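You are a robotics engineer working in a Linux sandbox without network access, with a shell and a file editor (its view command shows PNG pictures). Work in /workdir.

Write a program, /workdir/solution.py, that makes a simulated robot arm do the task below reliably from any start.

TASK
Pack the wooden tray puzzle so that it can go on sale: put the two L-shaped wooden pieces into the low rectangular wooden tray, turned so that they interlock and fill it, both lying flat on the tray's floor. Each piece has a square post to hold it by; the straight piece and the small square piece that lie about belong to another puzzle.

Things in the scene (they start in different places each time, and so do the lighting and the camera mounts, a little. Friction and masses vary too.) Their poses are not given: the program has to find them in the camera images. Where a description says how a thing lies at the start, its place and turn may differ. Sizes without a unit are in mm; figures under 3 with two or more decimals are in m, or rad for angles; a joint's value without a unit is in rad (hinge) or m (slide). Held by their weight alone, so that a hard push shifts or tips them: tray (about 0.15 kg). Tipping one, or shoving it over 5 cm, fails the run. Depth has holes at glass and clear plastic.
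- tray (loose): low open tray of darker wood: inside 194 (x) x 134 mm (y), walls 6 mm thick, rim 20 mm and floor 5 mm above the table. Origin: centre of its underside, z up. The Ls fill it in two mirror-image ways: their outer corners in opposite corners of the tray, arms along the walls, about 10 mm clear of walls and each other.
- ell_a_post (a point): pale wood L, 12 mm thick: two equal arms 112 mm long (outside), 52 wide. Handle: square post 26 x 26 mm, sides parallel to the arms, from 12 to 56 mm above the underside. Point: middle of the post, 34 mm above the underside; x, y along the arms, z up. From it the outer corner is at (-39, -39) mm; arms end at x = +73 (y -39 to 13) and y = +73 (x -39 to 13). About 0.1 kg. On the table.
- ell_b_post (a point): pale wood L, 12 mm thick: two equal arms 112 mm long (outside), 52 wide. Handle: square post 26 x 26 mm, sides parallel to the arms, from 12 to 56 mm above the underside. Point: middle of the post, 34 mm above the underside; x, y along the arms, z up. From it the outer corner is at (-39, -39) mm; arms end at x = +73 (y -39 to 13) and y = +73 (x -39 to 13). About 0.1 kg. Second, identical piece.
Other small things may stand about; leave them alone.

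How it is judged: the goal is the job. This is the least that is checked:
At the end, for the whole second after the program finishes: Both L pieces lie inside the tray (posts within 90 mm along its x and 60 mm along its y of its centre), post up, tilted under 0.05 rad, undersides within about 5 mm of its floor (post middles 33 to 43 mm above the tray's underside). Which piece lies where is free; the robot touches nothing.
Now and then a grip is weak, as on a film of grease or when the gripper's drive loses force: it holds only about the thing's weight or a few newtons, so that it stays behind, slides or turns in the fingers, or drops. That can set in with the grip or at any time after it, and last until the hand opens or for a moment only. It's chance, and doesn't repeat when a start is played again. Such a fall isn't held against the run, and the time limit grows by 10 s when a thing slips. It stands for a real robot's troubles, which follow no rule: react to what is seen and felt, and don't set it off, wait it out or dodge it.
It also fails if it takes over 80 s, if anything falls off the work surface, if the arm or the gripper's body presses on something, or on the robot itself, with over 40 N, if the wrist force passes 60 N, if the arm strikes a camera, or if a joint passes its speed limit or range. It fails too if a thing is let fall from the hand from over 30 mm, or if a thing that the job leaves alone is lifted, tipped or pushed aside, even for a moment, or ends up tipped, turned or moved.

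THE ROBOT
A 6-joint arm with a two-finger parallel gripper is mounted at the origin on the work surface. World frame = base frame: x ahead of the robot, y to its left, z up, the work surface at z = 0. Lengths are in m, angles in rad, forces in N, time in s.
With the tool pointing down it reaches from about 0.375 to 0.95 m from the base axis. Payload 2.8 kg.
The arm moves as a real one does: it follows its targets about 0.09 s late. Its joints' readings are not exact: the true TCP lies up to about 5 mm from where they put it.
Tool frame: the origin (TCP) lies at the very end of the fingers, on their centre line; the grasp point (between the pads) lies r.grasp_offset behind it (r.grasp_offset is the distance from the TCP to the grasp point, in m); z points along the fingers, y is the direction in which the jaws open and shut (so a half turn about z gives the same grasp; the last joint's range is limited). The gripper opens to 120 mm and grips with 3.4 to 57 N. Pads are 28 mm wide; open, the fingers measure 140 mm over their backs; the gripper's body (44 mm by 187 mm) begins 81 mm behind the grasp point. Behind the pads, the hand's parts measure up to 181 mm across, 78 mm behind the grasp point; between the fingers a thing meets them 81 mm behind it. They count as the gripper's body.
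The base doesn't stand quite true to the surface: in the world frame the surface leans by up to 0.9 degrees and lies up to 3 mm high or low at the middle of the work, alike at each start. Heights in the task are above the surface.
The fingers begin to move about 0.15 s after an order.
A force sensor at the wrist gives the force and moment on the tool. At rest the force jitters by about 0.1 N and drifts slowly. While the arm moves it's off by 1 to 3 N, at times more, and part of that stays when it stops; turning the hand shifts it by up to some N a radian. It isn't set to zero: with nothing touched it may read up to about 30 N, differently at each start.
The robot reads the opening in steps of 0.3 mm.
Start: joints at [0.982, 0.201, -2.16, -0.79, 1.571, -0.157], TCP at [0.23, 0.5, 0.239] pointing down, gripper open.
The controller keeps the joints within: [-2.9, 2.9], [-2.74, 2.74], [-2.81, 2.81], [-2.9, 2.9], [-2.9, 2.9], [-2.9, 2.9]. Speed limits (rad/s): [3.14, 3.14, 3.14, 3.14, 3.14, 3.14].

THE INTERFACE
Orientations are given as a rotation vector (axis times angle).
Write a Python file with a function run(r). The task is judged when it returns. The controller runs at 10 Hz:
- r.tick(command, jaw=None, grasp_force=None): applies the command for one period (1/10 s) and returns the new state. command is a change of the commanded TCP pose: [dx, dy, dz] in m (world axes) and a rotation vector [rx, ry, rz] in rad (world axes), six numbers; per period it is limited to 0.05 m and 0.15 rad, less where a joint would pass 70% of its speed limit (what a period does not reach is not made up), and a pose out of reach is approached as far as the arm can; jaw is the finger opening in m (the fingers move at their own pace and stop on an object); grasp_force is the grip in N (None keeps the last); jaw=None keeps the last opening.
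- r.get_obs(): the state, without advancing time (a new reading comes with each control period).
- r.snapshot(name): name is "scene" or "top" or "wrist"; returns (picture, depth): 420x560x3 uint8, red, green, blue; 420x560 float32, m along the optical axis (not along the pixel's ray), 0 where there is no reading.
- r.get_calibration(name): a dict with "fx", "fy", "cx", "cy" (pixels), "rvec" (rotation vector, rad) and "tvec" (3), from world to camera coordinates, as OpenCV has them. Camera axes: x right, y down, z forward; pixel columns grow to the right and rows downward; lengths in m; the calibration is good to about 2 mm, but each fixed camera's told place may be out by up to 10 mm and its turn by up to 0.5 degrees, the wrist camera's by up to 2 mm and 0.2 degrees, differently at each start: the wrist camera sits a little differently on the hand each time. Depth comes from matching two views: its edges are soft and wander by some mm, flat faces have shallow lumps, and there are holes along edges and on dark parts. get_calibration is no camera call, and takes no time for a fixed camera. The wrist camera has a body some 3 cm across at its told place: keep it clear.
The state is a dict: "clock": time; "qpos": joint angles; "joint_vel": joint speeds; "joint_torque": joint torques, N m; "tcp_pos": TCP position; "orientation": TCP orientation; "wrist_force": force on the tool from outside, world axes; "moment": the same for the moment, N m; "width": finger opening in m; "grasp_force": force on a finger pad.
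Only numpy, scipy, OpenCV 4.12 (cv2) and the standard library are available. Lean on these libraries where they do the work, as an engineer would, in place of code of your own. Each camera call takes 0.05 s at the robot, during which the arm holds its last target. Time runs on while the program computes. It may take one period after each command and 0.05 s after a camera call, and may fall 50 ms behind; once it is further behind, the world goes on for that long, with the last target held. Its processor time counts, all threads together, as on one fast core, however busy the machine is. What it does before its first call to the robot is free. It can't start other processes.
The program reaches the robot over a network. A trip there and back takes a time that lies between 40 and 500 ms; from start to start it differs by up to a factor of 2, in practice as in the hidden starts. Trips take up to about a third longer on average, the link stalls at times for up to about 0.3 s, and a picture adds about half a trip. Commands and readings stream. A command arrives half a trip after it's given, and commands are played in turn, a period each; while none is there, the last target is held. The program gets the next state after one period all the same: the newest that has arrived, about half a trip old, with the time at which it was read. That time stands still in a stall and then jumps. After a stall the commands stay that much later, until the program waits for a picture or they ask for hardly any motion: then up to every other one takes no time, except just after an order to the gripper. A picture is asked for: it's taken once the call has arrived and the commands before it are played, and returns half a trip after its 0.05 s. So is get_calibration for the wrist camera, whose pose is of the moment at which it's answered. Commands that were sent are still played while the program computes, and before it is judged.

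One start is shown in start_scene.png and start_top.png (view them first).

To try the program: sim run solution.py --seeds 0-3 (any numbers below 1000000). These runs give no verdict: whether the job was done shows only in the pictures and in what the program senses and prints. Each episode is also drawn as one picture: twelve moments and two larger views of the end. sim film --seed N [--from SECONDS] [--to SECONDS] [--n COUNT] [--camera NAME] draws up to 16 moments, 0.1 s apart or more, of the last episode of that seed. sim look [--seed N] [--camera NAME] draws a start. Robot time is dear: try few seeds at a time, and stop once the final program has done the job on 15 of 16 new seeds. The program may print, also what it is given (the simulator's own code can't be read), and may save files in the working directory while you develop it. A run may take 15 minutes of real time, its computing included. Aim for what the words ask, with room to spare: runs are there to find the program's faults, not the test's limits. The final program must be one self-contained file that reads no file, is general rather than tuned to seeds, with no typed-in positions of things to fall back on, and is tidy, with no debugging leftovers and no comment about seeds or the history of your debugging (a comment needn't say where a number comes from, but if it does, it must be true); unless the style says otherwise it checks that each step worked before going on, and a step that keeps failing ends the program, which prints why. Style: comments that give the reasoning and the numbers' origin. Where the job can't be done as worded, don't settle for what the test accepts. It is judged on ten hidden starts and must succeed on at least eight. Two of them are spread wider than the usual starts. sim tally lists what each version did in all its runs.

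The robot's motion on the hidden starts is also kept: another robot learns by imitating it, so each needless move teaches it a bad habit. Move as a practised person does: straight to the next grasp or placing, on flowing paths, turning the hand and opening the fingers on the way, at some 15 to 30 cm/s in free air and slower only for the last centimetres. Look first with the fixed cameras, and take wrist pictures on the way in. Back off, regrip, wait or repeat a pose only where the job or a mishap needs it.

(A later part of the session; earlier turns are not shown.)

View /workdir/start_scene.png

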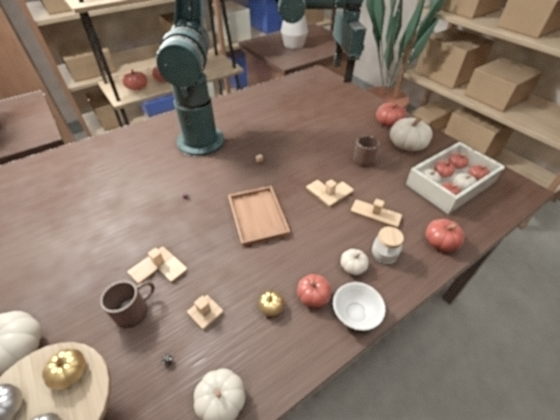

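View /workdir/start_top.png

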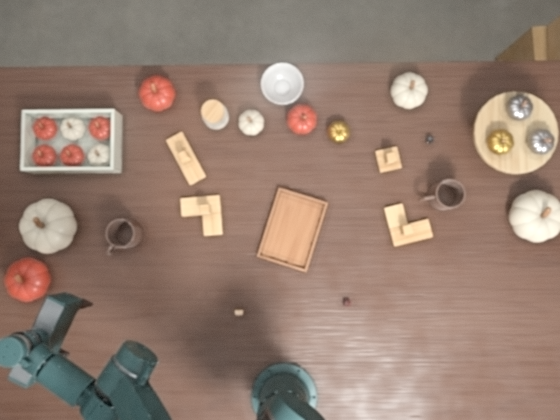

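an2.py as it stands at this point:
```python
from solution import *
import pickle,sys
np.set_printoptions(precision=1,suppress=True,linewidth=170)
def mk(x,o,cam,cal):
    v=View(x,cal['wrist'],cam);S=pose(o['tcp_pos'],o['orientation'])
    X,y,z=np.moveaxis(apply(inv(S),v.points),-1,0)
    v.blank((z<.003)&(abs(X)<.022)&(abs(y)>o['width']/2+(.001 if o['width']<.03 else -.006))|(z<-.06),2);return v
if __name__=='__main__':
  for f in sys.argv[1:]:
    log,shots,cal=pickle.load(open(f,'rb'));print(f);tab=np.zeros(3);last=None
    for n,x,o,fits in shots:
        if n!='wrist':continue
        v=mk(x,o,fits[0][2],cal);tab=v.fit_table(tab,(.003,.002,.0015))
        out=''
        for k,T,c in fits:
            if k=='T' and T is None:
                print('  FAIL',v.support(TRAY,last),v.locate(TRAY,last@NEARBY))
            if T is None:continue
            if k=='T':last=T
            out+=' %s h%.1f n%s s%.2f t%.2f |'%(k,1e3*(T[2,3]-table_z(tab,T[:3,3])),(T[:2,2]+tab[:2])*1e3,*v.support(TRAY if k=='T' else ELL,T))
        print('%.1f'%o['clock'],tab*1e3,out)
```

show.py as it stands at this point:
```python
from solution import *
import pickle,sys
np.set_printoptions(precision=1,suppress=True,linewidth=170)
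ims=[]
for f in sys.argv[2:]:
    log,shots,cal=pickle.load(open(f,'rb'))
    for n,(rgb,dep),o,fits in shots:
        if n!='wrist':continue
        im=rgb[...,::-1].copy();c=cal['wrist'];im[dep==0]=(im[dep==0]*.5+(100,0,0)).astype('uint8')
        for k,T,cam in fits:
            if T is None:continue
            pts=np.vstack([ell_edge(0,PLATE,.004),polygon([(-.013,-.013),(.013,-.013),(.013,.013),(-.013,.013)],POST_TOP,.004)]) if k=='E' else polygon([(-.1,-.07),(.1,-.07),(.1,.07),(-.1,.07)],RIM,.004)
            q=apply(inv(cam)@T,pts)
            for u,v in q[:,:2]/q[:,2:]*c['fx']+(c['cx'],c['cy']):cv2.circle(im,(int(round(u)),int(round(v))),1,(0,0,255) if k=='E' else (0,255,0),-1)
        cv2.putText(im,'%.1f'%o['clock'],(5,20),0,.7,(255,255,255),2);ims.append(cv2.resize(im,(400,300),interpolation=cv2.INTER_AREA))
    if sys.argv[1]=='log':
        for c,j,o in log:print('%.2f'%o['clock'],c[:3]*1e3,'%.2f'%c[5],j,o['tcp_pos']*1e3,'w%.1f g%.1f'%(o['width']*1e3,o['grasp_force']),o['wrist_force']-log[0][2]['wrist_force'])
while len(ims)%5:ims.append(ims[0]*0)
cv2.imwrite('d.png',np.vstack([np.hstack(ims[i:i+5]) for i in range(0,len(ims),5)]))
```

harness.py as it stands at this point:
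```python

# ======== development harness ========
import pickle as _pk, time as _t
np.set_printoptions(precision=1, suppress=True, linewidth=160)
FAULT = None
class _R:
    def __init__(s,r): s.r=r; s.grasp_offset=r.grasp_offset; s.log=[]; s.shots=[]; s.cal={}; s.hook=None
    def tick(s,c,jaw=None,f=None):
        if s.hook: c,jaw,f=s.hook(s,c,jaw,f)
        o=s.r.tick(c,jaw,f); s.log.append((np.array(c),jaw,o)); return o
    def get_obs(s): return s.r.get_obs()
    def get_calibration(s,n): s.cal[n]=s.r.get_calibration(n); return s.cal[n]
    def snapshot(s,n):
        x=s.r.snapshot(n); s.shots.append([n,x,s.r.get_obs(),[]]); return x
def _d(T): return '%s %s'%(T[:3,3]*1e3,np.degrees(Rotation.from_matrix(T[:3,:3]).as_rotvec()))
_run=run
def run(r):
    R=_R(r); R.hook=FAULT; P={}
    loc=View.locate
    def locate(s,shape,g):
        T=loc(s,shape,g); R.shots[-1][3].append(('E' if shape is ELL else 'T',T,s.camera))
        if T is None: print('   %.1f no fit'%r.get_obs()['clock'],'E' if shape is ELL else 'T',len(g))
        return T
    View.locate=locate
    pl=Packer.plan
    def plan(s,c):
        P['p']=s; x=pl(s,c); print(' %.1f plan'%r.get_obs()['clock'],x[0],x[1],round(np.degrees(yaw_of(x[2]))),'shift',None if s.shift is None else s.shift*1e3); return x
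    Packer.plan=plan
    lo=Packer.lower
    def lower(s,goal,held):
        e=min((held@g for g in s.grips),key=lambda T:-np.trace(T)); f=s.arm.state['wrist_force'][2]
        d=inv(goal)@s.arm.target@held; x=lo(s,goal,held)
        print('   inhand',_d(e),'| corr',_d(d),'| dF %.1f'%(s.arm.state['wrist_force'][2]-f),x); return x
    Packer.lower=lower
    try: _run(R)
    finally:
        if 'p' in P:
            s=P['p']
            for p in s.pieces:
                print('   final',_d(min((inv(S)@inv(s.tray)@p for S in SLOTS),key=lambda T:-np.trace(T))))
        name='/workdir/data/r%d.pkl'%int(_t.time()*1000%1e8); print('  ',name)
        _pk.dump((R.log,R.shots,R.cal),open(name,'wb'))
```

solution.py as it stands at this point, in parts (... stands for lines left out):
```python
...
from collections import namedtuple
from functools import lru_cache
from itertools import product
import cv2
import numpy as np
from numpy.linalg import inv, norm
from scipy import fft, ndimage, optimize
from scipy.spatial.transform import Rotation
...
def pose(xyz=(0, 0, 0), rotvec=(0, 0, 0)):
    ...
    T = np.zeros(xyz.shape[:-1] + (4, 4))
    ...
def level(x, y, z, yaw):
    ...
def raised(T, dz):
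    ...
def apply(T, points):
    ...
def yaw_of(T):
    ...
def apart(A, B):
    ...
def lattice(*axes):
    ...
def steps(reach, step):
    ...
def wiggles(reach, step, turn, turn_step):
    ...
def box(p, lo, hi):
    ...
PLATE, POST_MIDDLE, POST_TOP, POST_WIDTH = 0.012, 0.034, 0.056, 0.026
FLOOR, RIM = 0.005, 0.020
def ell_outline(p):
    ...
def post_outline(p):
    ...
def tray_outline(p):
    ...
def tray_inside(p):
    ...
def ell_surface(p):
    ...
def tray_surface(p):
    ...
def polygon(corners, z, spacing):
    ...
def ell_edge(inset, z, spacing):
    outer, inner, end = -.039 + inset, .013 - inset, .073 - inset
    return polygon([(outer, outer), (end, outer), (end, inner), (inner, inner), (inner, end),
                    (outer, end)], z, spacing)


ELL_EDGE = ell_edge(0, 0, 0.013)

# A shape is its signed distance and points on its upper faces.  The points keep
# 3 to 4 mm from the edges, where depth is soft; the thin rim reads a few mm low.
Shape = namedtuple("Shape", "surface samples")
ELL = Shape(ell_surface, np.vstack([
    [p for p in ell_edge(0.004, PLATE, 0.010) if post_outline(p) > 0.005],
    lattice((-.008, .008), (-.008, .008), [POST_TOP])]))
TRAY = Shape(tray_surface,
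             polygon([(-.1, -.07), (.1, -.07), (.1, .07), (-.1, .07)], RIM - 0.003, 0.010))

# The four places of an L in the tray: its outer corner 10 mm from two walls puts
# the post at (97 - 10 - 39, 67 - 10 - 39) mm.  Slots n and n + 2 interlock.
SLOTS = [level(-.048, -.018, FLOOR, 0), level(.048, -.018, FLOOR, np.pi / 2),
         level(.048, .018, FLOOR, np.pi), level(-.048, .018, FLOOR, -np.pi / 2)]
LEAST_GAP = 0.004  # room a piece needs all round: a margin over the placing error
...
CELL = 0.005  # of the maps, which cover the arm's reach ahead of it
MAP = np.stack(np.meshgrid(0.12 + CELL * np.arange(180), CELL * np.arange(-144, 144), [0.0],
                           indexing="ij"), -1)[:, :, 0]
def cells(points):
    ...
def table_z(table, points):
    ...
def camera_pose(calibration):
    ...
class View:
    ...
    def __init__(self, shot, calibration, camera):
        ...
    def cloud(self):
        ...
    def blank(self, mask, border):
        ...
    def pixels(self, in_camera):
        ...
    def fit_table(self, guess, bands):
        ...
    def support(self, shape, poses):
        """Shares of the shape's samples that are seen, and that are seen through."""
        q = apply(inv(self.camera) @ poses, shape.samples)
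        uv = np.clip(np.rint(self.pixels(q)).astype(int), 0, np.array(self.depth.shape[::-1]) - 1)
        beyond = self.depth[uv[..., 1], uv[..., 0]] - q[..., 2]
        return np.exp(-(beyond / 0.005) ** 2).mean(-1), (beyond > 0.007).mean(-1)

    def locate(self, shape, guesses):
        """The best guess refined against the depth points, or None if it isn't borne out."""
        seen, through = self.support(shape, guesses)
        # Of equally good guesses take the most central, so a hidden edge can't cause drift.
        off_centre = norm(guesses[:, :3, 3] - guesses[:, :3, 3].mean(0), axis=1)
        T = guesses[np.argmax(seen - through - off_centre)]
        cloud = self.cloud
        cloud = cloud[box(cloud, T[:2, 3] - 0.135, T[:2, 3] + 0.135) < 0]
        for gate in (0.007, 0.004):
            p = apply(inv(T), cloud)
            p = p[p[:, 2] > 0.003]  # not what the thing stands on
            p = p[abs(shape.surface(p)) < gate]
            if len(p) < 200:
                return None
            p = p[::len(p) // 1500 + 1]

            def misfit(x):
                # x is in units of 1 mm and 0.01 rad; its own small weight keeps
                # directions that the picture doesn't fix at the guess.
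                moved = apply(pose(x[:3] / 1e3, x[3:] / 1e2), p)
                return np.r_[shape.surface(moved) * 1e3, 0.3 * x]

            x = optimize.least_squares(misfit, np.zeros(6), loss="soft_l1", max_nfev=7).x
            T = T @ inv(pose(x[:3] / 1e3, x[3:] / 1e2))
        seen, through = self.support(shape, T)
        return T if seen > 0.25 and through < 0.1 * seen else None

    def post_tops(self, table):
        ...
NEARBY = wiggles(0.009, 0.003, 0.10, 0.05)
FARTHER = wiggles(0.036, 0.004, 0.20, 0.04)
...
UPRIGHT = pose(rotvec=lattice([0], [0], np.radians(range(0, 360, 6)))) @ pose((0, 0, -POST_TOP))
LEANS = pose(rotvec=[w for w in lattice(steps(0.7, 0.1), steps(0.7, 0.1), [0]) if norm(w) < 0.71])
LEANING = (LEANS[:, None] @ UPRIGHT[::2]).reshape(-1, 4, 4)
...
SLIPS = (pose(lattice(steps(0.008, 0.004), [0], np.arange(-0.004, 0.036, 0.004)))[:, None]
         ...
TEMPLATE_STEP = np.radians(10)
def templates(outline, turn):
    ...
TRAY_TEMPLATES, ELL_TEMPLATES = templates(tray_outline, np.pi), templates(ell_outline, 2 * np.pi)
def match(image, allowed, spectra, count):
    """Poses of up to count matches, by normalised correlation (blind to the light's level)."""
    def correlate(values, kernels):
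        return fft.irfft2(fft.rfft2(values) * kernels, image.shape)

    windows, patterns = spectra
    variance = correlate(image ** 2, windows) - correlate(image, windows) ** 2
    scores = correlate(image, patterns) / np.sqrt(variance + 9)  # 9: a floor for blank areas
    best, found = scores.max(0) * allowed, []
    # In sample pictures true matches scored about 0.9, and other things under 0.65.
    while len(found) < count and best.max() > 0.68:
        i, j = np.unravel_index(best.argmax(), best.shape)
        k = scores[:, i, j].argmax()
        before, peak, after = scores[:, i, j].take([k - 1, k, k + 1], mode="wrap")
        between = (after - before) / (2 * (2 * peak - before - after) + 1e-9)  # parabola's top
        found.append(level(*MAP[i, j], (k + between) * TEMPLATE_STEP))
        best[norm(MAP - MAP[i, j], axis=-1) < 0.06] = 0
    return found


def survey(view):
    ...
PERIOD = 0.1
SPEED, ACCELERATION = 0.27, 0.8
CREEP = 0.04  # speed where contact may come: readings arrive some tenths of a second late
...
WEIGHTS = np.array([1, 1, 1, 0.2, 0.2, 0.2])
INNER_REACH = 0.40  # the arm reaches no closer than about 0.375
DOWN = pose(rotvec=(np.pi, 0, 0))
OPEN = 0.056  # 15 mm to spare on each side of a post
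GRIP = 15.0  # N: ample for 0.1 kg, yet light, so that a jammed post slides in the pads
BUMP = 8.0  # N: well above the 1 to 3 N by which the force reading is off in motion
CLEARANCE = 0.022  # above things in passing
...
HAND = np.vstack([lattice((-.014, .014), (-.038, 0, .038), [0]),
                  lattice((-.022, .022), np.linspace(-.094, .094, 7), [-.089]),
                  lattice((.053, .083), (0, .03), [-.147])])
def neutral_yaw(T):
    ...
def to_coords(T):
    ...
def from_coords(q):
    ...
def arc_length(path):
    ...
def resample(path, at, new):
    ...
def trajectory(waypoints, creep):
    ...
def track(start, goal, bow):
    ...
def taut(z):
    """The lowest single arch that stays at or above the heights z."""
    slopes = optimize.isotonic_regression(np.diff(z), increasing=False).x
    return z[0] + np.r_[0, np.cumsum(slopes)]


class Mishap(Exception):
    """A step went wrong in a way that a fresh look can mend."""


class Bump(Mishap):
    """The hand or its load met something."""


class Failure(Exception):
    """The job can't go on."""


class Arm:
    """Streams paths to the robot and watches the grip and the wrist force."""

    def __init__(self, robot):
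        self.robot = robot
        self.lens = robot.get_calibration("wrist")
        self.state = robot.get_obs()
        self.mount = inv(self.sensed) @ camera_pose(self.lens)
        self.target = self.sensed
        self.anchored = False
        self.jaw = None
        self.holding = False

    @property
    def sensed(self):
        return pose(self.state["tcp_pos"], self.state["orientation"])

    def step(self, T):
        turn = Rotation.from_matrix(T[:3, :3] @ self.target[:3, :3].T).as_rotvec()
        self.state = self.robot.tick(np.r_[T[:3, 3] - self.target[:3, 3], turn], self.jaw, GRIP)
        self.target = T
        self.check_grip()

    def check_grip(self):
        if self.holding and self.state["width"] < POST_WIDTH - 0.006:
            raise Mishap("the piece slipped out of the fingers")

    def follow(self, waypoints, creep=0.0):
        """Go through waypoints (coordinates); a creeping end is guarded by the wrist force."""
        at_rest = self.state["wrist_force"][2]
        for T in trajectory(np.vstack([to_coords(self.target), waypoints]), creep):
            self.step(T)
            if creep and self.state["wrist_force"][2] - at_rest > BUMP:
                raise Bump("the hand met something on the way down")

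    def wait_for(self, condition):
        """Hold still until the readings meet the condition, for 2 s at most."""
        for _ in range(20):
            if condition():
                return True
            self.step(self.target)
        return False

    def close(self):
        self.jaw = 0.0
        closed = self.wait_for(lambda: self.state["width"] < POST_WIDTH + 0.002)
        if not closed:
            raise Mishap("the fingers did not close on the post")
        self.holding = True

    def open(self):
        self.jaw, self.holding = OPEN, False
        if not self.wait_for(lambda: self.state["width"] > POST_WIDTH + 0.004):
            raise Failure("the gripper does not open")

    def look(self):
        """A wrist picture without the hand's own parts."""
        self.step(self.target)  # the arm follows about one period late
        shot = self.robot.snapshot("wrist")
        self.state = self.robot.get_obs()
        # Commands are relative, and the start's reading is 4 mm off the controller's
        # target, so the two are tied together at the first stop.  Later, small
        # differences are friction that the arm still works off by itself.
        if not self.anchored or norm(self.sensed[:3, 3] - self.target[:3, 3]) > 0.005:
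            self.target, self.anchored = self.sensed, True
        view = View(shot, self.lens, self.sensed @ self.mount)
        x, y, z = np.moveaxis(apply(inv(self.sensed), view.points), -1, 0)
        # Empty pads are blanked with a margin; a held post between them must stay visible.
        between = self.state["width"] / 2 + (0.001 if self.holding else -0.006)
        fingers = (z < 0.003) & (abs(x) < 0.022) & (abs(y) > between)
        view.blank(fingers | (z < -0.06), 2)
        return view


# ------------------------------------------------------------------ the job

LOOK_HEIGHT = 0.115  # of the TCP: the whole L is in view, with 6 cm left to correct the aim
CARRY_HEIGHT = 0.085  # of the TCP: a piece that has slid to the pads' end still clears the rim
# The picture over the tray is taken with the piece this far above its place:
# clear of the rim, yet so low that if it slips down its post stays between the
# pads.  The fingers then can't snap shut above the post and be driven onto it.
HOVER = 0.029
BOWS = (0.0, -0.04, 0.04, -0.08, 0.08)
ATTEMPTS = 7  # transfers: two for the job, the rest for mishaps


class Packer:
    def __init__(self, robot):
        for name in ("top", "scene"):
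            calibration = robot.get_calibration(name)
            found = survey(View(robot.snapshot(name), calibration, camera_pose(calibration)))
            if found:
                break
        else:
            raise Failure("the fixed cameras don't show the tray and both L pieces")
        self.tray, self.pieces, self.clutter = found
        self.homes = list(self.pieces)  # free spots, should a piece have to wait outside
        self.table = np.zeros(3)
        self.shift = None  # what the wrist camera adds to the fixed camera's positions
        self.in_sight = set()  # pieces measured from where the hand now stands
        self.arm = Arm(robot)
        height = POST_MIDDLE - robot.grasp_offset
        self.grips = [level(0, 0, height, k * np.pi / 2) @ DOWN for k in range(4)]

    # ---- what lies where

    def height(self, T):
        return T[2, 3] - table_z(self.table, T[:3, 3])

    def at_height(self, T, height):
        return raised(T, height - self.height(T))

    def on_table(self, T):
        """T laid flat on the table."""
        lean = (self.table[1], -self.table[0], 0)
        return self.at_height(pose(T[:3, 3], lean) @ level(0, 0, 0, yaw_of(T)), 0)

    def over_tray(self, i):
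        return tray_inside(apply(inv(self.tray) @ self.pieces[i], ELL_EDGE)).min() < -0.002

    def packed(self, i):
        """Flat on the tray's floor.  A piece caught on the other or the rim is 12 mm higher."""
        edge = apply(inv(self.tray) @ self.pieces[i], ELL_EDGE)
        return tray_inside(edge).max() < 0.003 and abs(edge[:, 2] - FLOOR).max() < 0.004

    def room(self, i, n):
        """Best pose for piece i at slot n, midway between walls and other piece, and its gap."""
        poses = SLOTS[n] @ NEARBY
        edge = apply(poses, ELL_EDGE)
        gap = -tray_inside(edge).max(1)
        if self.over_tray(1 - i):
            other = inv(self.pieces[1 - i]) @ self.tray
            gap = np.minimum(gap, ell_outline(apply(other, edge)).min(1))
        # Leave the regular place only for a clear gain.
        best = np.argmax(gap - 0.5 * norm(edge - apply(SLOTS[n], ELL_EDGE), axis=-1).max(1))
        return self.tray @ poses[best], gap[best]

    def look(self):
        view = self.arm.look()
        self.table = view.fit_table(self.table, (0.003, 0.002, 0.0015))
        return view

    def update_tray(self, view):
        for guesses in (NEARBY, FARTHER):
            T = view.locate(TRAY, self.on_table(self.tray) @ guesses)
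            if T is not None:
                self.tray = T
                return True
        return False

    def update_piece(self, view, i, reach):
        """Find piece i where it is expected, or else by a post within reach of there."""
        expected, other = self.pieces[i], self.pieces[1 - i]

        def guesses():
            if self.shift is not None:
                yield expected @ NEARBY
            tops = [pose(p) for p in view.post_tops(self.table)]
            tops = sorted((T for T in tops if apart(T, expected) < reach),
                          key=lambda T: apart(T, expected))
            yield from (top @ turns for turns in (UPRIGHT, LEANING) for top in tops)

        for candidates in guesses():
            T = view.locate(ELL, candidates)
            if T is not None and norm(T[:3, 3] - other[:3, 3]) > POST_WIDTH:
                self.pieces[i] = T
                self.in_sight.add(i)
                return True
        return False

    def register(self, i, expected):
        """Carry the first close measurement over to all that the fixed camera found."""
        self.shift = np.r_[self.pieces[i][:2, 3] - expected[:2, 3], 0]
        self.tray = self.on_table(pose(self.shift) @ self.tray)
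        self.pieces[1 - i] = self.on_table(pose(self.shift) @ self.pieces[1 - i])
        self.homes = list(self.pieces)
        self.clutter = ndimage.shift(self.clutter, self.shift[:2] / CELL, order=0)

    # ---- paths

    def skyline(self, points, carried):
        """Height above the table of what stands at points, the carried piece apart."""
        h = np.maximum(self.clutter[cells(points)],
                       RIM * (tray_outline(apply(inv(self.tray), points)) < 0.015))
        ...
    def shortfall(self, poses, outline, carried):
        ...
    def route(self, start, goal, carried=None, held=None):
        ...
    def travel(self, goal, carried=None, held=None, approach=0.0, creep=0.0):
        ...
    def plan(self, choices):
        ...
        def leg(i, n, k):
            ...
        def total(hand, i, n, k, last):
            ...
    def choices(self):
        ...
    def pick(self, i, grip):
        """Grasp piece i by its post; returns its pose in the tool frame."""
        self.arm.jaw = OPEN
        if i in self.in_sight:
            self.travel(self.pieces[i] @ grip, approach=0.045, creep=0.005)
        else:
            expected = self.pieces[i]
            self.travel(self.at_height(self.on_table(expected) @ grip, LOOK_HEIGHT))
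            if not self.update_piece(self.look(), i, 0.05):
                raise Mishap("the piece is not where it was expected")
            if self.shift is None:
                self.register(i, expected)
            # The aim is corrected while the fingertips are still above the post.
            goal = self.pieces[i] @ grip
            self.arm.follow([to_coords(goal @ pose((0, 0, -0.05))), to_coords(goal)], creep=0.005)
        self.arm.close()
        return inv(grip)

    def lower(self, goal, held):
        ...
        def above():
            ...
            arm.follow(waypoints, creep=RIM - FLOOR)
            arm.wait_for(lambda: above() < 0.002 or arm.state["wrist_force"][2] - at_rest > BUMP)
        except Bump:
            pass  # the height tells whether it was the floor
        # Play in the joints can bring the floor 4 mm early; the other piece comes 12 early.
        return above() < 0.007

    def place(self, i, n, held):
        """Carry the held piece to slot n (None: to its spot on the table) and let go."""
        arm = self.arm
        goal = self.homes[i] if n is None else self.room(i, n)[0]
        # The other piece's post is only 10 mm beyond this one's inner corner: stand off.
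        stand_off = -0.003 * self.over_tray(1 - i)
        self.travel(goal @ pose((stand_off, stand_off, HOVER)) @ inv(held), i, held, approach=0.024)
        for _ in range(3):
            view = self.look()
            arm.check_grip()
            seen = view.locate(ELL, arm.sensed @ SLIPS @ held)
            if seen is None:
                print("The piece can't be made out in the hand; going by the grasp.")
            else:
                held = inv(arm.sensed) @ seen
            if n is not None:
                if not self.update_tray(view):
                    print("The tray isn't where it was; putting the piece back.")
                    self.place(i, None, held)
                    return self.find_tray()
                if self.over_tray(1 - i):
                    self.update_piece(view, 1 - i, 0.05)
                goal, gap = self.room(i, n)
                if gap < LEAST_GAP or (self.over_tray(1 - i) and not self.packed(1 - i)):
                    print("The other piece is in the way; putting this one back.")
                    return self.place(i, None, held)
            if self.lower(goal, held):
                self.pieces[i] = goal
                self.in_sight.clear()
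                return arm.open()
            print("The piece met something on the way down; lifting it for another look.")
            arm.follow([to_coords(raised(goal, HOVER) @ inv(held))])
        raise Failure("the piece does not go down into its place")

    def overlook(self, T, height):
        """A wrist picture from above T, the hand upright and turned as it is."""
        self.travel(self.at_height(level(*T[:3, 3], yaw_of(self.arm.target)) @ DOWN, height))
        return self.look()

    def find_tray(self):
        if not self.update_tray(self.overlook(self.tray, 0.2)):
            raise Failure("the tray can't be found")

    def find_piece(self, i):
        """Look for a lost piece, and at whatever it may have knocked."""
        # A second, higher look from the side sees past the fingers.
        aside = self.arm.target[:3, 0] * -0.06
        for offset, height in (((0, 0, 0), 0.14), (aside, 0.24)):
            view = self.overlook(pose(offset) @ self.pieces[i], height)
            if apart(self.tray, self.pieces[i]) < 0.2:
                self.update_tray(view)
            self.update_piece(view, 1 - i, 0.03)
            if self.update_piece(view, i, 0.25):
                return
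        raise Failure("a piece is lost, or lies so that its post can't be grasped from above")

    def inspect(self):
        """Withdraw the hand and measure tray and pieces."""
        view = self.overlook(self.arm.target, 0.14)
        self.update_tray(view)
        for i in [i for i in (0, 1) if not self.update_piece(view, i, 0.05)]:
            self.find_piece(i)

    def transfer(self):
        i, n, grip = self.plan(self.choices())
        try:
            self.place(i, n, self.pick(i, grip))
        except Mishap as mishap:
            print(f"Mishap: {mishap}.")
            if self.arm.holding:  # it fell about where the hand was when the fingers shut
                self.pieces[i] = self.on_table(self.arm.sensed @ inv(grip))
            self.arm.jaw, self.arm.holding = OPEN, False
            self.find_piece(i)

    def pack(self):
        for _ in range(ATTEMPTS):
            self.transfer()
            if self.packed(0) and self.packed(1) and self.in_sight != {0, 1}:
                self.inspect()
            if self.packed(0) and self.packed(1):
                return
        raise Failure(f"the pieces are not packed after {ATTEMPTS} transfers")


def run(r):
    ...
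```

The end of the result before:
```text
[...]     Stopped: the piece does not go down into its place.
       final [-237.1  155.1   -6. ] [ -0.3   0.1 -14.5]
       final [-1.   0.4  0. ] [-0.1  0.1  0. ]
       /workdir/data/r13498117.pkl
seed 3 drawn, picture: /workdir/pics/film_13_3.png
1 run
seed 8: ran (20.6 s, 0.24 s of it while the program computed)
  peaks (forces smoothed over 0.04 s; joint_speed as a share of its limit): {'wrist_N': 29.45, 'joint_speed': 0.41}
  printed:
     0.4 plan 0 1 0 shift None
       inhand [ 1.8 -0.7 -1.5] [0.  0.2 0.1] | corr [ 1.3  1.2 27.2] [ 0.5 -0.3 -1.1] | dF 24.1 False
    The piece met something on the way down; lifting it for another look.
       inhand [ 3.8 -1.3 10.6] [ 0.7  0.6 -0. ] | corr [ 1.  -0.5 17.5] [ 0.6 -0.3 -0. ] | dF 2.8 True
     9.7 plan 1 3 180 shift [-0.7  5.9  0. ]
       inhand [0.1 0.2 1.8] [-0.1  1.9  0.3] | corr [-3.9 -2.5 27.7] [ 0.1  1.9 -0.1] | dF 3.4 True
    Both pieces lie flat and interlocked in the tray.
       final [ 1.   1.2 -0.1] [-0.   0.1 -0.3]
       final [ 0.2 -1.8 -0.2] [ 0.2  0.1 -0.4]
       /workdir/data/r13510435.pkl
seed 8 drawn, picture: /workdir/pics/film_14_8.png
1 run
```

```bash
cd /workdir; python3 an2.py data/r13486270.pkl 2>&1 | cut -c1-220;  python3 show.py x data/r13486270.pkl data/r13468149.pkl
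```

View /workdir/d.png

```text
data/r13486270.pkl
2.3 [ 7.9 19.9 -9. ]  E h0.1 n[-1.1 -1.5] s0.95 t0.00 |
6.2 [13.3 17.5 -9.2]  E h32.9 n[ 7.  -2.4] s0.74 t0.00 | T h0.0 n[0.6 0.4] s0.51 t0.00 |
10.0 [13.4 16.9 -8. ]  E h0.2 n[1.8 0.6] s0.93 t0.00 |
  FAIL (np.float64(0.5104205027124764), np.float64(0.0)) None
15.0 [ 14.6  17.5 -10.2]  E h35.7 n[-0.2 -0.3] s0.74 t0.00 | T h0.1 n[-0.7 -0. ] s0.43 t0.00 | E h5.0 n[-0.5 -1.8] s0.78 t0.00 |
18.3 [15.3 15.8 -8.7]  E h23.3 n[ 7.9 -1.4] s0.74 t0.00 |
22.0 [11.8 17.3 -8.6]  E h5.1 n[-0.2 -1.3] s0.93 t0.00 |
24.8 [13.  17.5 -8.9]  E h34.1 n[-1.2 -1.8] s0.70 t0.00 | T h0.0 n[ 0.6 -0.2] s0.54 t0.00 |
28.6 [13.3 17.1 -7.9]  E h0.2 n[0.8 1.5] s0.93 t0.00 |
  FAIL (np.float64(0.49068967703517347), np.float64(0.014705882352941176)) None
33.4 [ 14.6  17.6 -10.2]  E h35.8 n[-0.2  1.3] s0.74 t0.00 | T h0.1 n[-0.8 -0.3] s0.43 t0.00 | E h5.0 n[ 0.2 -1.8] s0.93 t0.00 |
36.3 [13.6 16.9 -9.4]  T h0.1 n[-0.3 -0.2] s0.74 t0.00 | E h5.1 n[ 0.6 -2.7] s0.99 t0.00 | E h5.2 n[ 0.4 -1.8] s0.93 t0.00 |
```

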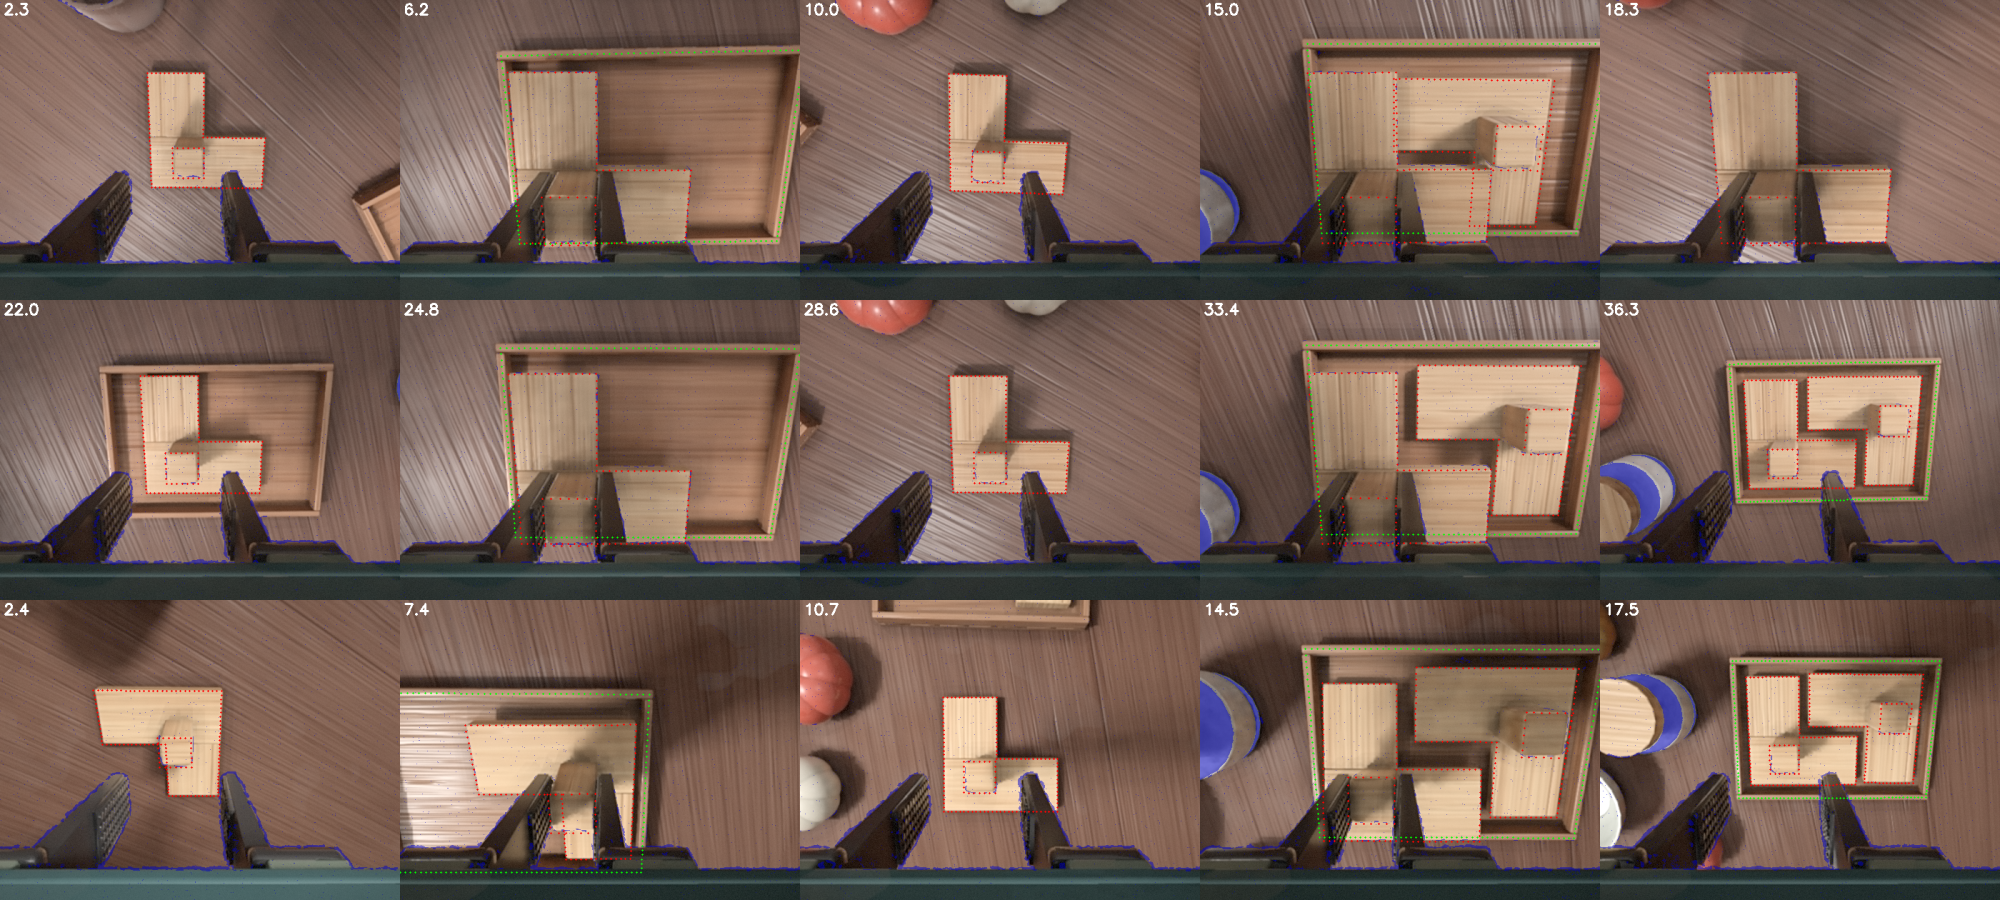

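```bash
cd /workdir; python3 - <<'E'
s=open('solution.py').read()
def rep(a,b):
    global s
    assert s.count(a)==1,a
    s=s.replace(a,b)
rep('''# A shape is its signed distance and points on its upper faces.  The points keep
# 3 to 4 mm from the edges, where depth is soft; the thin rim reads a few mm low.
''','''# A shape is its signed distance and sample points that a camera above should see.
# The points keep 3 mm or more from edges, where depth is soft.  The tray's lie on
# its rim and on the table just outside, which tells the rim from a packed piece.
''')
rep('''TRAY = Shape(tray_surface,
             polygon([(-.1, -.07), (.1, -.07), (.1, .07), (-.1, .07)], RIM - 0.003, 0.010))''',
'''CORNERS = np.array([(-1, -1), (1, -1), (1, 1), (-1, 1)])
TRAY = Shape(tray_surface, np.vstack([polygon(CORNERS * (.100, .070), RIM, 0.010),
                                      polygon(CORNERS * (.111, .081), 0, 0.025)]))''')
rep("(beyond > 0.007).mean(-1)","(beyond > 0.009).mean(-1)")
rep("seen > 0.25 and","seen > 0.2 and")
open('solution.py','w').write(s)
E
cat > an3.py <<'E'
from an2 import *
import glob
rng=np.random.default_rng(0);st={}
for f in sorted(glob.glob('data/r*.pkl')):
    log,shots,cal=pickle.load(open(f,'rb'));tab=np.zeros(3)
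    for n,x,o,fits in shots:
        if n!='wrist' or not fits:continue
        v=mk(x,o,fits[0][2],cal);tab=v.fit_table(tab,(.003,.002,.0015))
        for k,T,c in fits:
            if k!='T' or T is None:continue
            s=v.support(TRAY,T);st.setdefault('sup',[]).append(s)
            for name,d,a in (('near',.008,.05),('far',.03,.15)):
                for _ in range(5):
                    G=T@level(*rng.uniform(-d,d,2),0,rng.uniform(-a,a));r=None
                    for g in (NEARBY,FARTHER):
                        r=v.locate(TRAY,G@g)
                        if r is not None:break
                    e=np.inf if r is None else norm(apply(inv(T)@r,TRAY.samples)-TRAY.samples,axis=1).max()
                    st.setdefault(name,[]).append(e)
                    if e>.003:print(f,'%.1f'%o['clock'],name,len(g),'%.1f'%(e*1e3),r is not None and np.round(v.support(TRAY,r),2)*100,np.round(s,2)*100)
print(np.min(st['sup'],0)*100,np.max(st['sup'],0)*100,[(len(st[k]),np.percentile(st[k],[50,90])*1e3) for k in('near','far')])
E
OMP_NUM_THREADS=1 python3 an3.py
```

```text
data/r13260374.pkl 12.9 far 245 21.6 [28.  1.] [46.  0.]
data/r13261577.pkl 14.5 far 245 7.9 [28.  0.] [44.  0.]
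data/r13261577.pkl 17.2 far 245 21.5 [55.  2.] [69.  0.]
data/r13261577.pkl 17.2 far 245 20.2 [55.  2.] [69.  0.]
data/r13266862.pkl 6.2 near 245 7.4 [36.  1.] [33.  0.]
data/r13266862.pkl 6.2 near 245 7.5 [37.  0.] [33.  0.]
data/r13266862.pkl 6.2 near 245 7.3 [35.  1.] [33.  0.]
data/r13266862.pkl 6.2 near 245 7.3 [35.  1.] [33.  0.]
data/r13266862.pkl 6.2 near 245 7.5 [37.  1.] [33.  0.]
data/r13266862.pkl 6.2 far 3971 inf False [33.  0.]
data/r13266862.pkl 6.2 far 3971 8.6 [38.  0.] [33.  0.]
data/r13266862.pkl 6.2 far 245 11.8 [32.  2.] [33.  0.]
data/r13266862.pkl 6.2 far 245 7.3 [35.  1.] [33.  0.]
data/r13266862.pkl 6.2 far 3971 inf False [33.  0.]
data/r13377954.pkl 22.4 far 245 19.9 [49.  2.] [64.  0.]
data/r13391235.pkl 20.1 far 245 13.1 [25.  1.] [41.  0.]
data/r13391576.pkl 17.3 far 3971 6.8 [25.  0.] [31.  0.]
data/r13486270.pkl 6.2 far 245 12.8 [40.  3.] [60.  0.]
data/r13510435.pkl 8.5 far 245 37.7 [28.  2.] [57.  0.]
[31.1  0. ] [80.7  2. ] [(205, array([0.2, 0.4])), (205, array([0.2, 0.8]))]
```

```bash
cd /workdir; python3 - <<'E'
s=open('solution.py').read()
def rep(a,b):
    global s
    assert s.count(a)==1,a
    s=s.replace(a,b)
def between(a,b,new):
    global s
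    i=s.index(a);j=s.index(b,i);s=s[:i]+new+s[j:]
between("    def update_tray(","    def update_piece(",'''    def update_tray(self, view):
        T = view.locate(TRAY, self.on_table(self.tray) @ FARTHER)
        if T is None:
            return False
        for i in [i for i in (0, 1) if self.packed(i)]:  # what lies in the tray goes with it
            self.pieces[i] = T @ inv(self.tray) @ self.pieces[i]
        self.tray = T
        return True

''')
rep('''            if self.shift is not None:
                yield expected @ NEARBY
''','''            yield expected @ NEARBY
''')
between("    def register(","    # ---- paths",'''    def register(self, i, expected):
        """Carry the first close measurement over to all that the fixed camera found."""
        shift = pose((*(self.pieces[i] - expected)[:2, 3], 0))
        self.tray = self.on_table(shift @ self.tray)
        self.pieces[1 - i] = self.on_table(shift @ self.pieces[1 - i])
        self.homes = list(self.pieces)
        self.clutter = ndimage.shift(self.clutter, shift[:2, 3] / CELL, order=0)

''')
rep("        self.shift = None  # what the wrist camera adds to the fixed camera's positions\n","")
rep('''            expected = self.pieces[i]
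''','''            expected, first_look = self.pieces[i], not self.arm.anchored
''')
rep("            if self.shift is None:\n","            if first_look:\n")
between("    def place(self","    def overlook(",'''    def aim(self, view, i, n):
        """Where exactly piece i should go in this view; None if slot n isn't seen to be free."""
        if n is None:
            return self.on_table(self.homes[i])
        if not self.update_tray(view):
            return None
        if self.over_tray(1 - i):
            self.update_piece(view, 1 - i, 0.05)  # if hidden, it counts as lying where it was put
            if not self.packed(1 - i):
                return None
        goal, gap = self.room(i, n)
        return goal if gap > LEAST_GAP else None

    def place(self, i, n, held):
        """Carry the held piece to slot n (None: to its spot on the table) and let go."""
        arm = self.arm
        goal = self.homes[i] if n is None else self.room(i, n)[0]
        # The other piece's post is only 10 mm beyond this one's arm: stand off a little.
        stand_off = -0.003 * self.over_tray(1 - i)
        self.travel(goal @ pose((stand_off, stand_off, HOVER)) @ inv(held), i, held, approach=0.024)
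        for _ in range(2):
            view = self.look()
            arm.check_grip()
            seen = view.locate(ELL, arm.sensed @ SLIPS @ held)
            if seen is None:
                print("The piece can't be made out in the hand; going by the grasp.")
            else:
                held = inv(arm.sensed) @ seen
            goal = self.aim(view, i, n)
            if goal is None:
                break
            if self.lower(goal, held):
                self.pieces[i] = goal
                self.in_sight.clear()
                arm.open()
                return
            print("The piece met something on the way down; lifting it again.")
            arm.follow([to_coords(raised(goal, HOVER) @ inv(held))])
        if n is None:
            raise Failure("the piece goes down neither in the tray nor on the table")
        print("Its place isn't free; putting the piece back to look into the tray.")
        self.place(i, None, held)
        self.inspect(self.tray)

''')
between("    def find_tray(","    def find_piece(","")
rep("self.pieces[i]) < 0.2:","self.pieces[i]) < 0.13:  # enough of the tray is in view")
between("    def inspect(","    def transfer(",'''    def inspect(self, above):
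        """Measure the tray and what is in it, from above the given pose."""
        view = self.overlook(above, OVERLOOK_HEIGHT)
        if not self.update_tray(view):
            raise Failure("the tray can't be made out")
        unseen = [i for i in (0, 1) if self.over_tray(i) and not self.update_piece(view, i, 0.05)]
        for i in unseen:
            self.find_piece(i)

''')
rep("                self.inspect()\n","                self.inspect(self.arm.target)  # the hand withdraws straight up\n")
rep("(((0, 0, 0), 0.14), (aside, 0.24))","(((0, 0, 0), OVERLOOK_HEIGHT), (aside, OVERLOOK_HEIGHT + 0.1))")
rep("CARRY_HEIGHT = 0.085","OVERLOOK_HEIGHT = 0.14  # of the TCP: the whole tray is in view\nCARRY_HEIGHT = 0.085")
open('solution.py','w').write(s)
h=open('harness.py').read().replace(",'shift',None if s.shift is None else s.shift*1e3","");open('harness.py','w').write(h)
E
sed -i 's/for g in (NEARBY,FARTHER)/for g in (FARTHER,)/' an3.py; OMP_NUM_THREADS=1 python3 an3.py
cat solution.py harness.py fault_off.py > dev.py; sim run dev.py --seeds 3
cat solution.py harness.py > dev.py; sim run dev.py --seeds 10-15
```

```text
data/r13266862.pkl 6.2 near 3971 7.3 [37.  1.] [33.  0.]
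data/r13266862.pkl 6.2 near 3971 7.3 [35.  1.] [33.  0.]
data/r13266862.pkl 6.2 near 3971 13.2 [36.  1.] [33.  0.]
data/r13266862.pkl 6.2 near 3971 7.5 [36.  1.] [33.  0.]
data/r13266862.pkl 6.2 near 3971 7.3 [37.  1.] [33.  0.]
data/r13266862.pkl 6.2 far 3971 inf False [33.  0.]
data/r13266862.pkl 6.2 far 3971 8.6 [38.  0.] [33.  0.]
data/r13266862.pkl 6.2 far 3971 7.5 [37.  0.] [33.  0.]
data/r13266862.pkl 6.2 far 3971 7.3 [37.  1.] [33.  0.]
data/r13266862.pkl 6.2 far 3971 inf False [33.  0.]
data/r13378768.pkl 19.0 near 3971 inf False [53.  0.]
data/r13391576.pkl 17.3 far 3971 6.8 [25.  0.] [31.  0.]
[31.1  0. ] [80.7  2. ] [(205, array([0.2, 0.5])), (205, array([0.2, 0.5]))]
seed 3: ran (39.26 s, 0.54 s of it while the program computed)
  peaks (forces smoothed over 0.04 s; joint_speed as a share of its limit): {'wrist_N': 25.02, 'joint_speed': 0.31}
  printed:
     0.5 plan 1 0 90
       inhand [-0.2  0.1  0.8] [-0.1 -0.  -0.5] | corr [-2.1  7.8 27. ] [ 0.4  0.1 -0.5] | dF 0.3 True
     9.0 plan 0 2 180
       15.6 no fit E 245
       inhand [-0.3  0.4  0.1] [ 0.  -0.  -0.1] | corr [-2.2 -2.9 29. ] [0.4 0.1 0.1] | dF 13.5 False
    The piece met something on the way down; lifting it again.
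       17.3 no fit E 245
       inhand [-3.  -0.1 -2.2] [-1.7 -8.   0.2] | corr [ 5.9 -0.6 31.1] [ 1.7 -8.  -0. ] | dF 19.8 False
    The piece met something on the way down; lifting it again.
    Its place isn't free; putting the piece back to look into the tray.
       inhand [-5.1 -0.2 -4.4] [ -1.8 -15.6   0.5] | corr [ 2.4 -2.9 30.4] [-0.2 -7.6 -0.2] | dF 0.8 True
     25.1 plan 0 2 180
    Mishap: the piece slipped out of the fingers.
       30.6 no fit E 245
     30.6 plan 0 2 180
       34.9 no fit E 245
       inhand [-0.1  0.3  1. ] [ 0.1 -0.1  0.3] | corr [-1.8 -5.6 28.1] [ 0.  -0.2  0.3] | dF -0.5 True
    Both pieces lie flat and interlocked in the tray.
       final [-7.7 -2.8 -0.2] [0.1 0.2 0.3]
       final [12.8 10.3 -0.3] [-0.1 -0.2 -1.9]
       /workdir/data/r13623365.pkl
seed 3 drawn, picture: /workdir/pics/film_15_3.png
1 run
seed 10: ran (19.55 s, 0.33 s of it while the program computed)
  peaks (forces smoothed over 0.04 s; joint_speed as a share of its limit): {'wrist_N': 3.64, 'joint_speed': 0.35}
  printed:
     0.5 plan 1 2 90
       inhand [ 1.6 -1.7 -1.6] [-0.   0.2 -0.1] | corr [-3.7  2.8 27.3] [ 0.3  0.3 -0.1] | dF -0.2 True
     8.3 plan 0 0 -90
       inhand [-1.8 -2.1 -0.9] [-0.1  0.1 -0.5] | corr [-1.6 -1.4 29.9] [-0.6  0.3  0.3] | dF 0.1 True
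    Both pieces lie flat and interlocked in the tray.
       final [-1.4  0.6 -0.3] [-0.1  0.1  0.3]
       final [ 0.6 -0.3 -0.4] [ 0.3 -0.  -0.7]
       /workdir/data/r13635238.pkl
seed 11: ran (18.32 s, 0.34 s of it while the program computed)
  peaks (forces smoothed over 0.04 s; joint_speed as a share of its limit): {'wrist_N': 8.09, 'joint_speed': 0.47}
  printed:
     0.3 plan 0 0 -90
       inhand [-0.2  0.2 -0.8] [-0.1  0.  -0.4] | corr [-4.6 -2.2 29.9] [-0.1 -0.   0.1] | dF 0.3 True
     8.0 plan 1 2 90
       inhand [ 0.   0.4 -1. ] [-0.  -0.1 -0.3] | corr [-3.7 -5.  29.5] [-0.1  0.   0.3] | dF 3.3 True
    Both pieces lie flat and interlocked in the tray.
       final [-0.4  0.2 -0. ] [-0.2  0.  -0.5]
       final [ 0.4  0.9 -0.1] [ 0.2  0.  -0.1]
       /workdir/data/r13634444.pkl
seed 12: ran (18.37 s, 0.33 s of it while the program computed)
  peaks (forces smoothed over 0.04 s; joint_speed as a share of its limit): {'wrist_N': 2.64, 'joint_speed': 0.34}
  printed:
     0.5 plan 0 1 180
       inhand [-0.4  0.3  0.4] [ 0.1 -0.2  0.2] | corr [-1.4  1.1 26.5] [-0.3 -0.2 -0.1] | dF 0.1 True
     7.9 plan 1 3 -90
       14.1 no fit E 245
       inhand [ 0.1 -0.5  2.8] [ 0.1  1.1 -0.1] | corr [-1.1 -1.9 25.3] [-1.  -0.1  0.1] | dF -0.8 True
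    Both pieces lie flat and interlocked in the tray.
       final [ 0.2  0.  -1.6] [ 0.7  0.2 -0.1]
       final [ 0.6 -1.1 -0.7] [-0.5 -0.1  0.3]
       /workdir/data/r13634287.pkl
seed 13: ran (21.12 s, 0.34 s of it while the program computed)
  peaks (forces smoothed over 0.04 s; joint_speed as a share of its limit): {'wrist_N': 3.57, 'joint_speed': 0.28}
  printed:
     0.5 plan 1 1 180
       inhand [ 0.8  1.1 -0.8] [-0.1 -0.2  0.3] | corr [ 3.6 -0.6 31. ] [ 0.1 -0.4 -0.6] | dF -0.1 True
     10.1 plan 0 3 0
       inhand [ 0.8  1.1 -0.1] [-0.  -0.1 -0.7] | corr [-1.3 -3.8 29.1] [-0.1  0.   0.7] | dF -0.1 True
    Both pieces lie flat and interlocked in the tray.
       final [-0.6  0.  -0.5] [ 0.2 -0.1  0.2]
       final [ 0.   0.1 -0.3] [0.1 0.2 0.4]
       /workdir/data/r13634452.pkl
seed 14: ran (19.11 s, 0.32 s of it while the program computed)
  peaks (forces smoothed over 0.04 s; joint_speed as a share of its limit): {'wrist_N': 2.79, 'joint_speed': 0.36}
  printed:
     0.3 plan 1 3 0
       inhand [-2.6  0.8  5.5] [ 0.2 -6.4 -0.5] | corr [-11.9   1.5  19.6] [-0.2  6.9  0.5] | dF 0.2 True
     9.1 plan 0 1 180
       inhand [ 0.7  0.7 -0.1] [-0.1 -0.1 -0. ] | corr [-4.  -1.6 28.7] [ 0.2  0.  -0. ] | dF -0.6 True
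    Both pieces lie flat and interlocked in the tray.
       final [ 0.4 -0.6 -0.3] [0.1 0.1 0.3]
       final [ 0.5  0.1 -0.4] [ 0.1 -0.  -0.4]
       /workdir/data/r13644230.pkl
seed 15: ran (19.42 s, 0.35 s of it while the program computed)
  peaks (forces smoothed over 0.04 s; joint_speed as a share of its limit): {'wrist_N': 2.73, 'joint_speed': 0.25}
  printed:
     0.4 plan 1 2 90
       2.6 no fit E 245
       inhand [ 0.2 -2.2  0.9] [-0.   0.   0.6] | corr [-2.2  5.4 28.2] [ 0.2  0.1 -1.5] | dF 0.4 True
     8.6 plan 0 0 -90
       inhand [ 0.2 -2.   1.4] [ 0. -0. -0.] | corr [ 2.1 -3.1 25.5] [-0.7 -0.1 -0.1] | dF -0.3 True
    Both pieces lie flat and interlocked in the tray.
       final [-1.2  0.4 -0.4] [-0.1  0.   0.4]
       final [-1.9  0.1 -0.7] [ 0.4  0.  -0.5]
       /workdir/data/r13643605.pkl
seed 10 drawn, picture: /workdir/pics/film_21_10.png
seed 11 drawn, picture: /workdir/pics/film_21_11.png
seed 12 drawn, picture: /workdir/pics/film_21_12.png
seed 13 drawn, picture: /workdir/pics/film_21_13.png
seed 14 drawn, picture: /workdir/pics/film_21_14.png
seed 15 drawn, picture: /workdir/pics/film_21_15.png
6 run
```

```bash
cd /workdir; python3 - <<'E'
s=open('solution.py').read()
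def rep(a,b):
    global s
    assert s.count(a)==1,a
    s=s.replace(a,b)
rep('''        T = view.locate(TRAY, self.on_table(self.tray) @ FARTHER)
        if T is None:
            return False
''','''        # The wide search is coarse and the fine one short-sighted: keep the better fit.
        fits = [view.locate(TRAY, self.on_table(self.tray) @ g) for g in (NEARBY, FARTHER)]
        T = max((T for T in fits if T is not None), default=None,
                key=lambda T: np.subtract(*view.support(TRAY, T)))
        if T is None:
            return False
        if abs(self.height(T)) < FLOOR / 2:  # the table gives the lean better than a hidden floor
            T = self.on_table(T)
''')
open('solution.py','w').write(s)
E
cat > an4.py <<'E'
from an2 import *
import solution as S, glob, time
rng=np.random.default_rng(0);st={'near':[],'far':[]};hs=[]
for f in sorted(glob.glob('data/r*.pkl')):
    log,shots,cal=pickle.load(open(f,'rb'));tab=np.zeros(3)
    for n,x,o,fits in shots:
        if n!='wrist' or not fits:continue
        v=mk(x,o,fits[0][2],cal);tab=v.fit_table(tab,(.003,.002,.0015))
        for T in [T for k,T,c in fits if k=='T' and T is not None][-1:]:
            hs.append(T[2,3]-table_z(tab,T[:3,3]))
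            for name,d,a in (('near',.008,.05),('far',.03,.15)):
                for _ in range(4):
                    p=Packer.__new__(Packer);p.table=tab;p.pieces=[np.eye(4)]*2;p.tray=T@level(*rng.uniform(-d,d,2),0,rng.uniform(-a,a))
                    e=norm((apply(inv(T)@p.tray,TRAY.samples)-TRAY.samples)[:,:2],axis=1).max() if p.update_tray(v) else 1
                    st[name].append(e)
                    if e>.003:print(f,'%.1f'%o['clock'],name,'%.1f'%(e*1e3))
print({k:(len(v),np.percentile(v,[50,95])*1e3) for k,v in st.items()},np.percentile(hs,[0,100])*1e3)
src=open('solution.py').read().replace("best.max() > 0.68:","best.max() > 0:").replace("len(found) < count and","len(found) <= count and").replace("        k = scores[:, i, j].argmax()","        k = scores[:, i, j].argmax();print('%.2f'%best.max(),end=' ')")
ns={};exec(src,ns)
for f in sorted(glob.glob('data/r*.pkl')):
    log,shots,cal=pickle.load(open(f,'rb'));r=ns['survey'](ns['View'](shots[0][1],cal['top'],camera_pose(cal['top'])));print([np.round(T[:2,3]*100) for T in [r[0]]+r[1][:2]])
E
OMP_NUM_THREADS=1 python3 an4.py
```

View /workdir/pics/film_21_14.png

```text
data/r13266862.pkl 6.2 near 7.4
data/r13266862.pkl 6.2 near 7.3
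data/r13266862.pkl 6.2 near 7.6
data/r13266862.pkl 6.2 near 7.4
data/r13266862.pkl 6.2 far 7.3
data/r13266862.pkl 6.2 far 7.4
data/r13266862.pkl 6.2 far 7.4
data/r13266862.pkl 6.2 far 7.4
data/r13486270.pkl 15.0 far 1000.0
data/r13623365.pkl 37.8 far 16.0
{'near': (260, array([0.2, 0.6])), 'far': (260, array([0.2, 0.5]))} [-0.2  1.1]
0.92 0.47 0.93 0.93 0.64 [array([58.,  2.]), array([53., 31.]), array([66., 22.])]
0.91 0.53 0.92 0.91 0.65 [array([ 46., -12.]), array([ 58., -32.]), array([54., 26.])]
0.92 0.56 0.90 0.88 0.63 [array([50., 10.]), array([ 50., -37.]), array([60., 22.])]
0.86 0.51 0.89 0.89 0.66 [array([ 42., -10.]), array([52., 16.]), array([56., 32.])]
0.92 0.53 0.92 0.92 0.63 [array([53.,  7.]), array([38., 34.]), array([ 66., -19.])]
0.91 0.56 0.91 0.91 0.63 [array([62.,  1.]), array([ 38., -18.]), array([ 56., -30.])]
0.91 0.50 0.92 0.90 0.66 [array([48., -3.]), array([ 48., -21.]), array([ 62., -26.])]
0.88 0.52 0.92 0.90 0.63 [array([60., -2.]), array([37., 38.]), array([64., 19.])]
0.92 0.53 0.92 0.92 0.63 [array([53.,  7.]), array([38., 34.]), array([ 66., -19.])]
0.86 0.51 0.89 0.89 0.66 [array([ 42., -10.]), array([52., 16.]), array([56., 32.])]
0.91 0.50 0.91 0.90 0.64 [array([46., -4.]), array([34., 31.]), array([53., 28.])]
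0.86 0.51 0.89 0.89 0.66 [array([ 42., -10.]), array([52., 16.]), array([56., 32.])]
0.91 0.51 0.93 0.90 0.64 [array([64.,  4.]), array([50., 30.]), array([ 54., -20.])]
0.93 0.50 0.92 0.91 0.65 [array([40.,  8.]), array([62., 16.]), array([ 53., -20.])]
0.89 0.53 0.91 0.90 0.64 [array([68., 12.]), array([ 62., -18.]), array([ 38., -19.])]
0.90 0.50 0.93 0.92 0.64 [array([58., -0.]), array([62., 34.]), array([40., 18.])]
0.92 0.51 0.89 0.88 0.62 [array([49., -4.]), array([ 38., -29.]), array([53., 37.])]
0.89 0.50 0.93 0.92 0.64 [array([66., -8.]), array([ 46., -22.]), array([55., 37.])]
```

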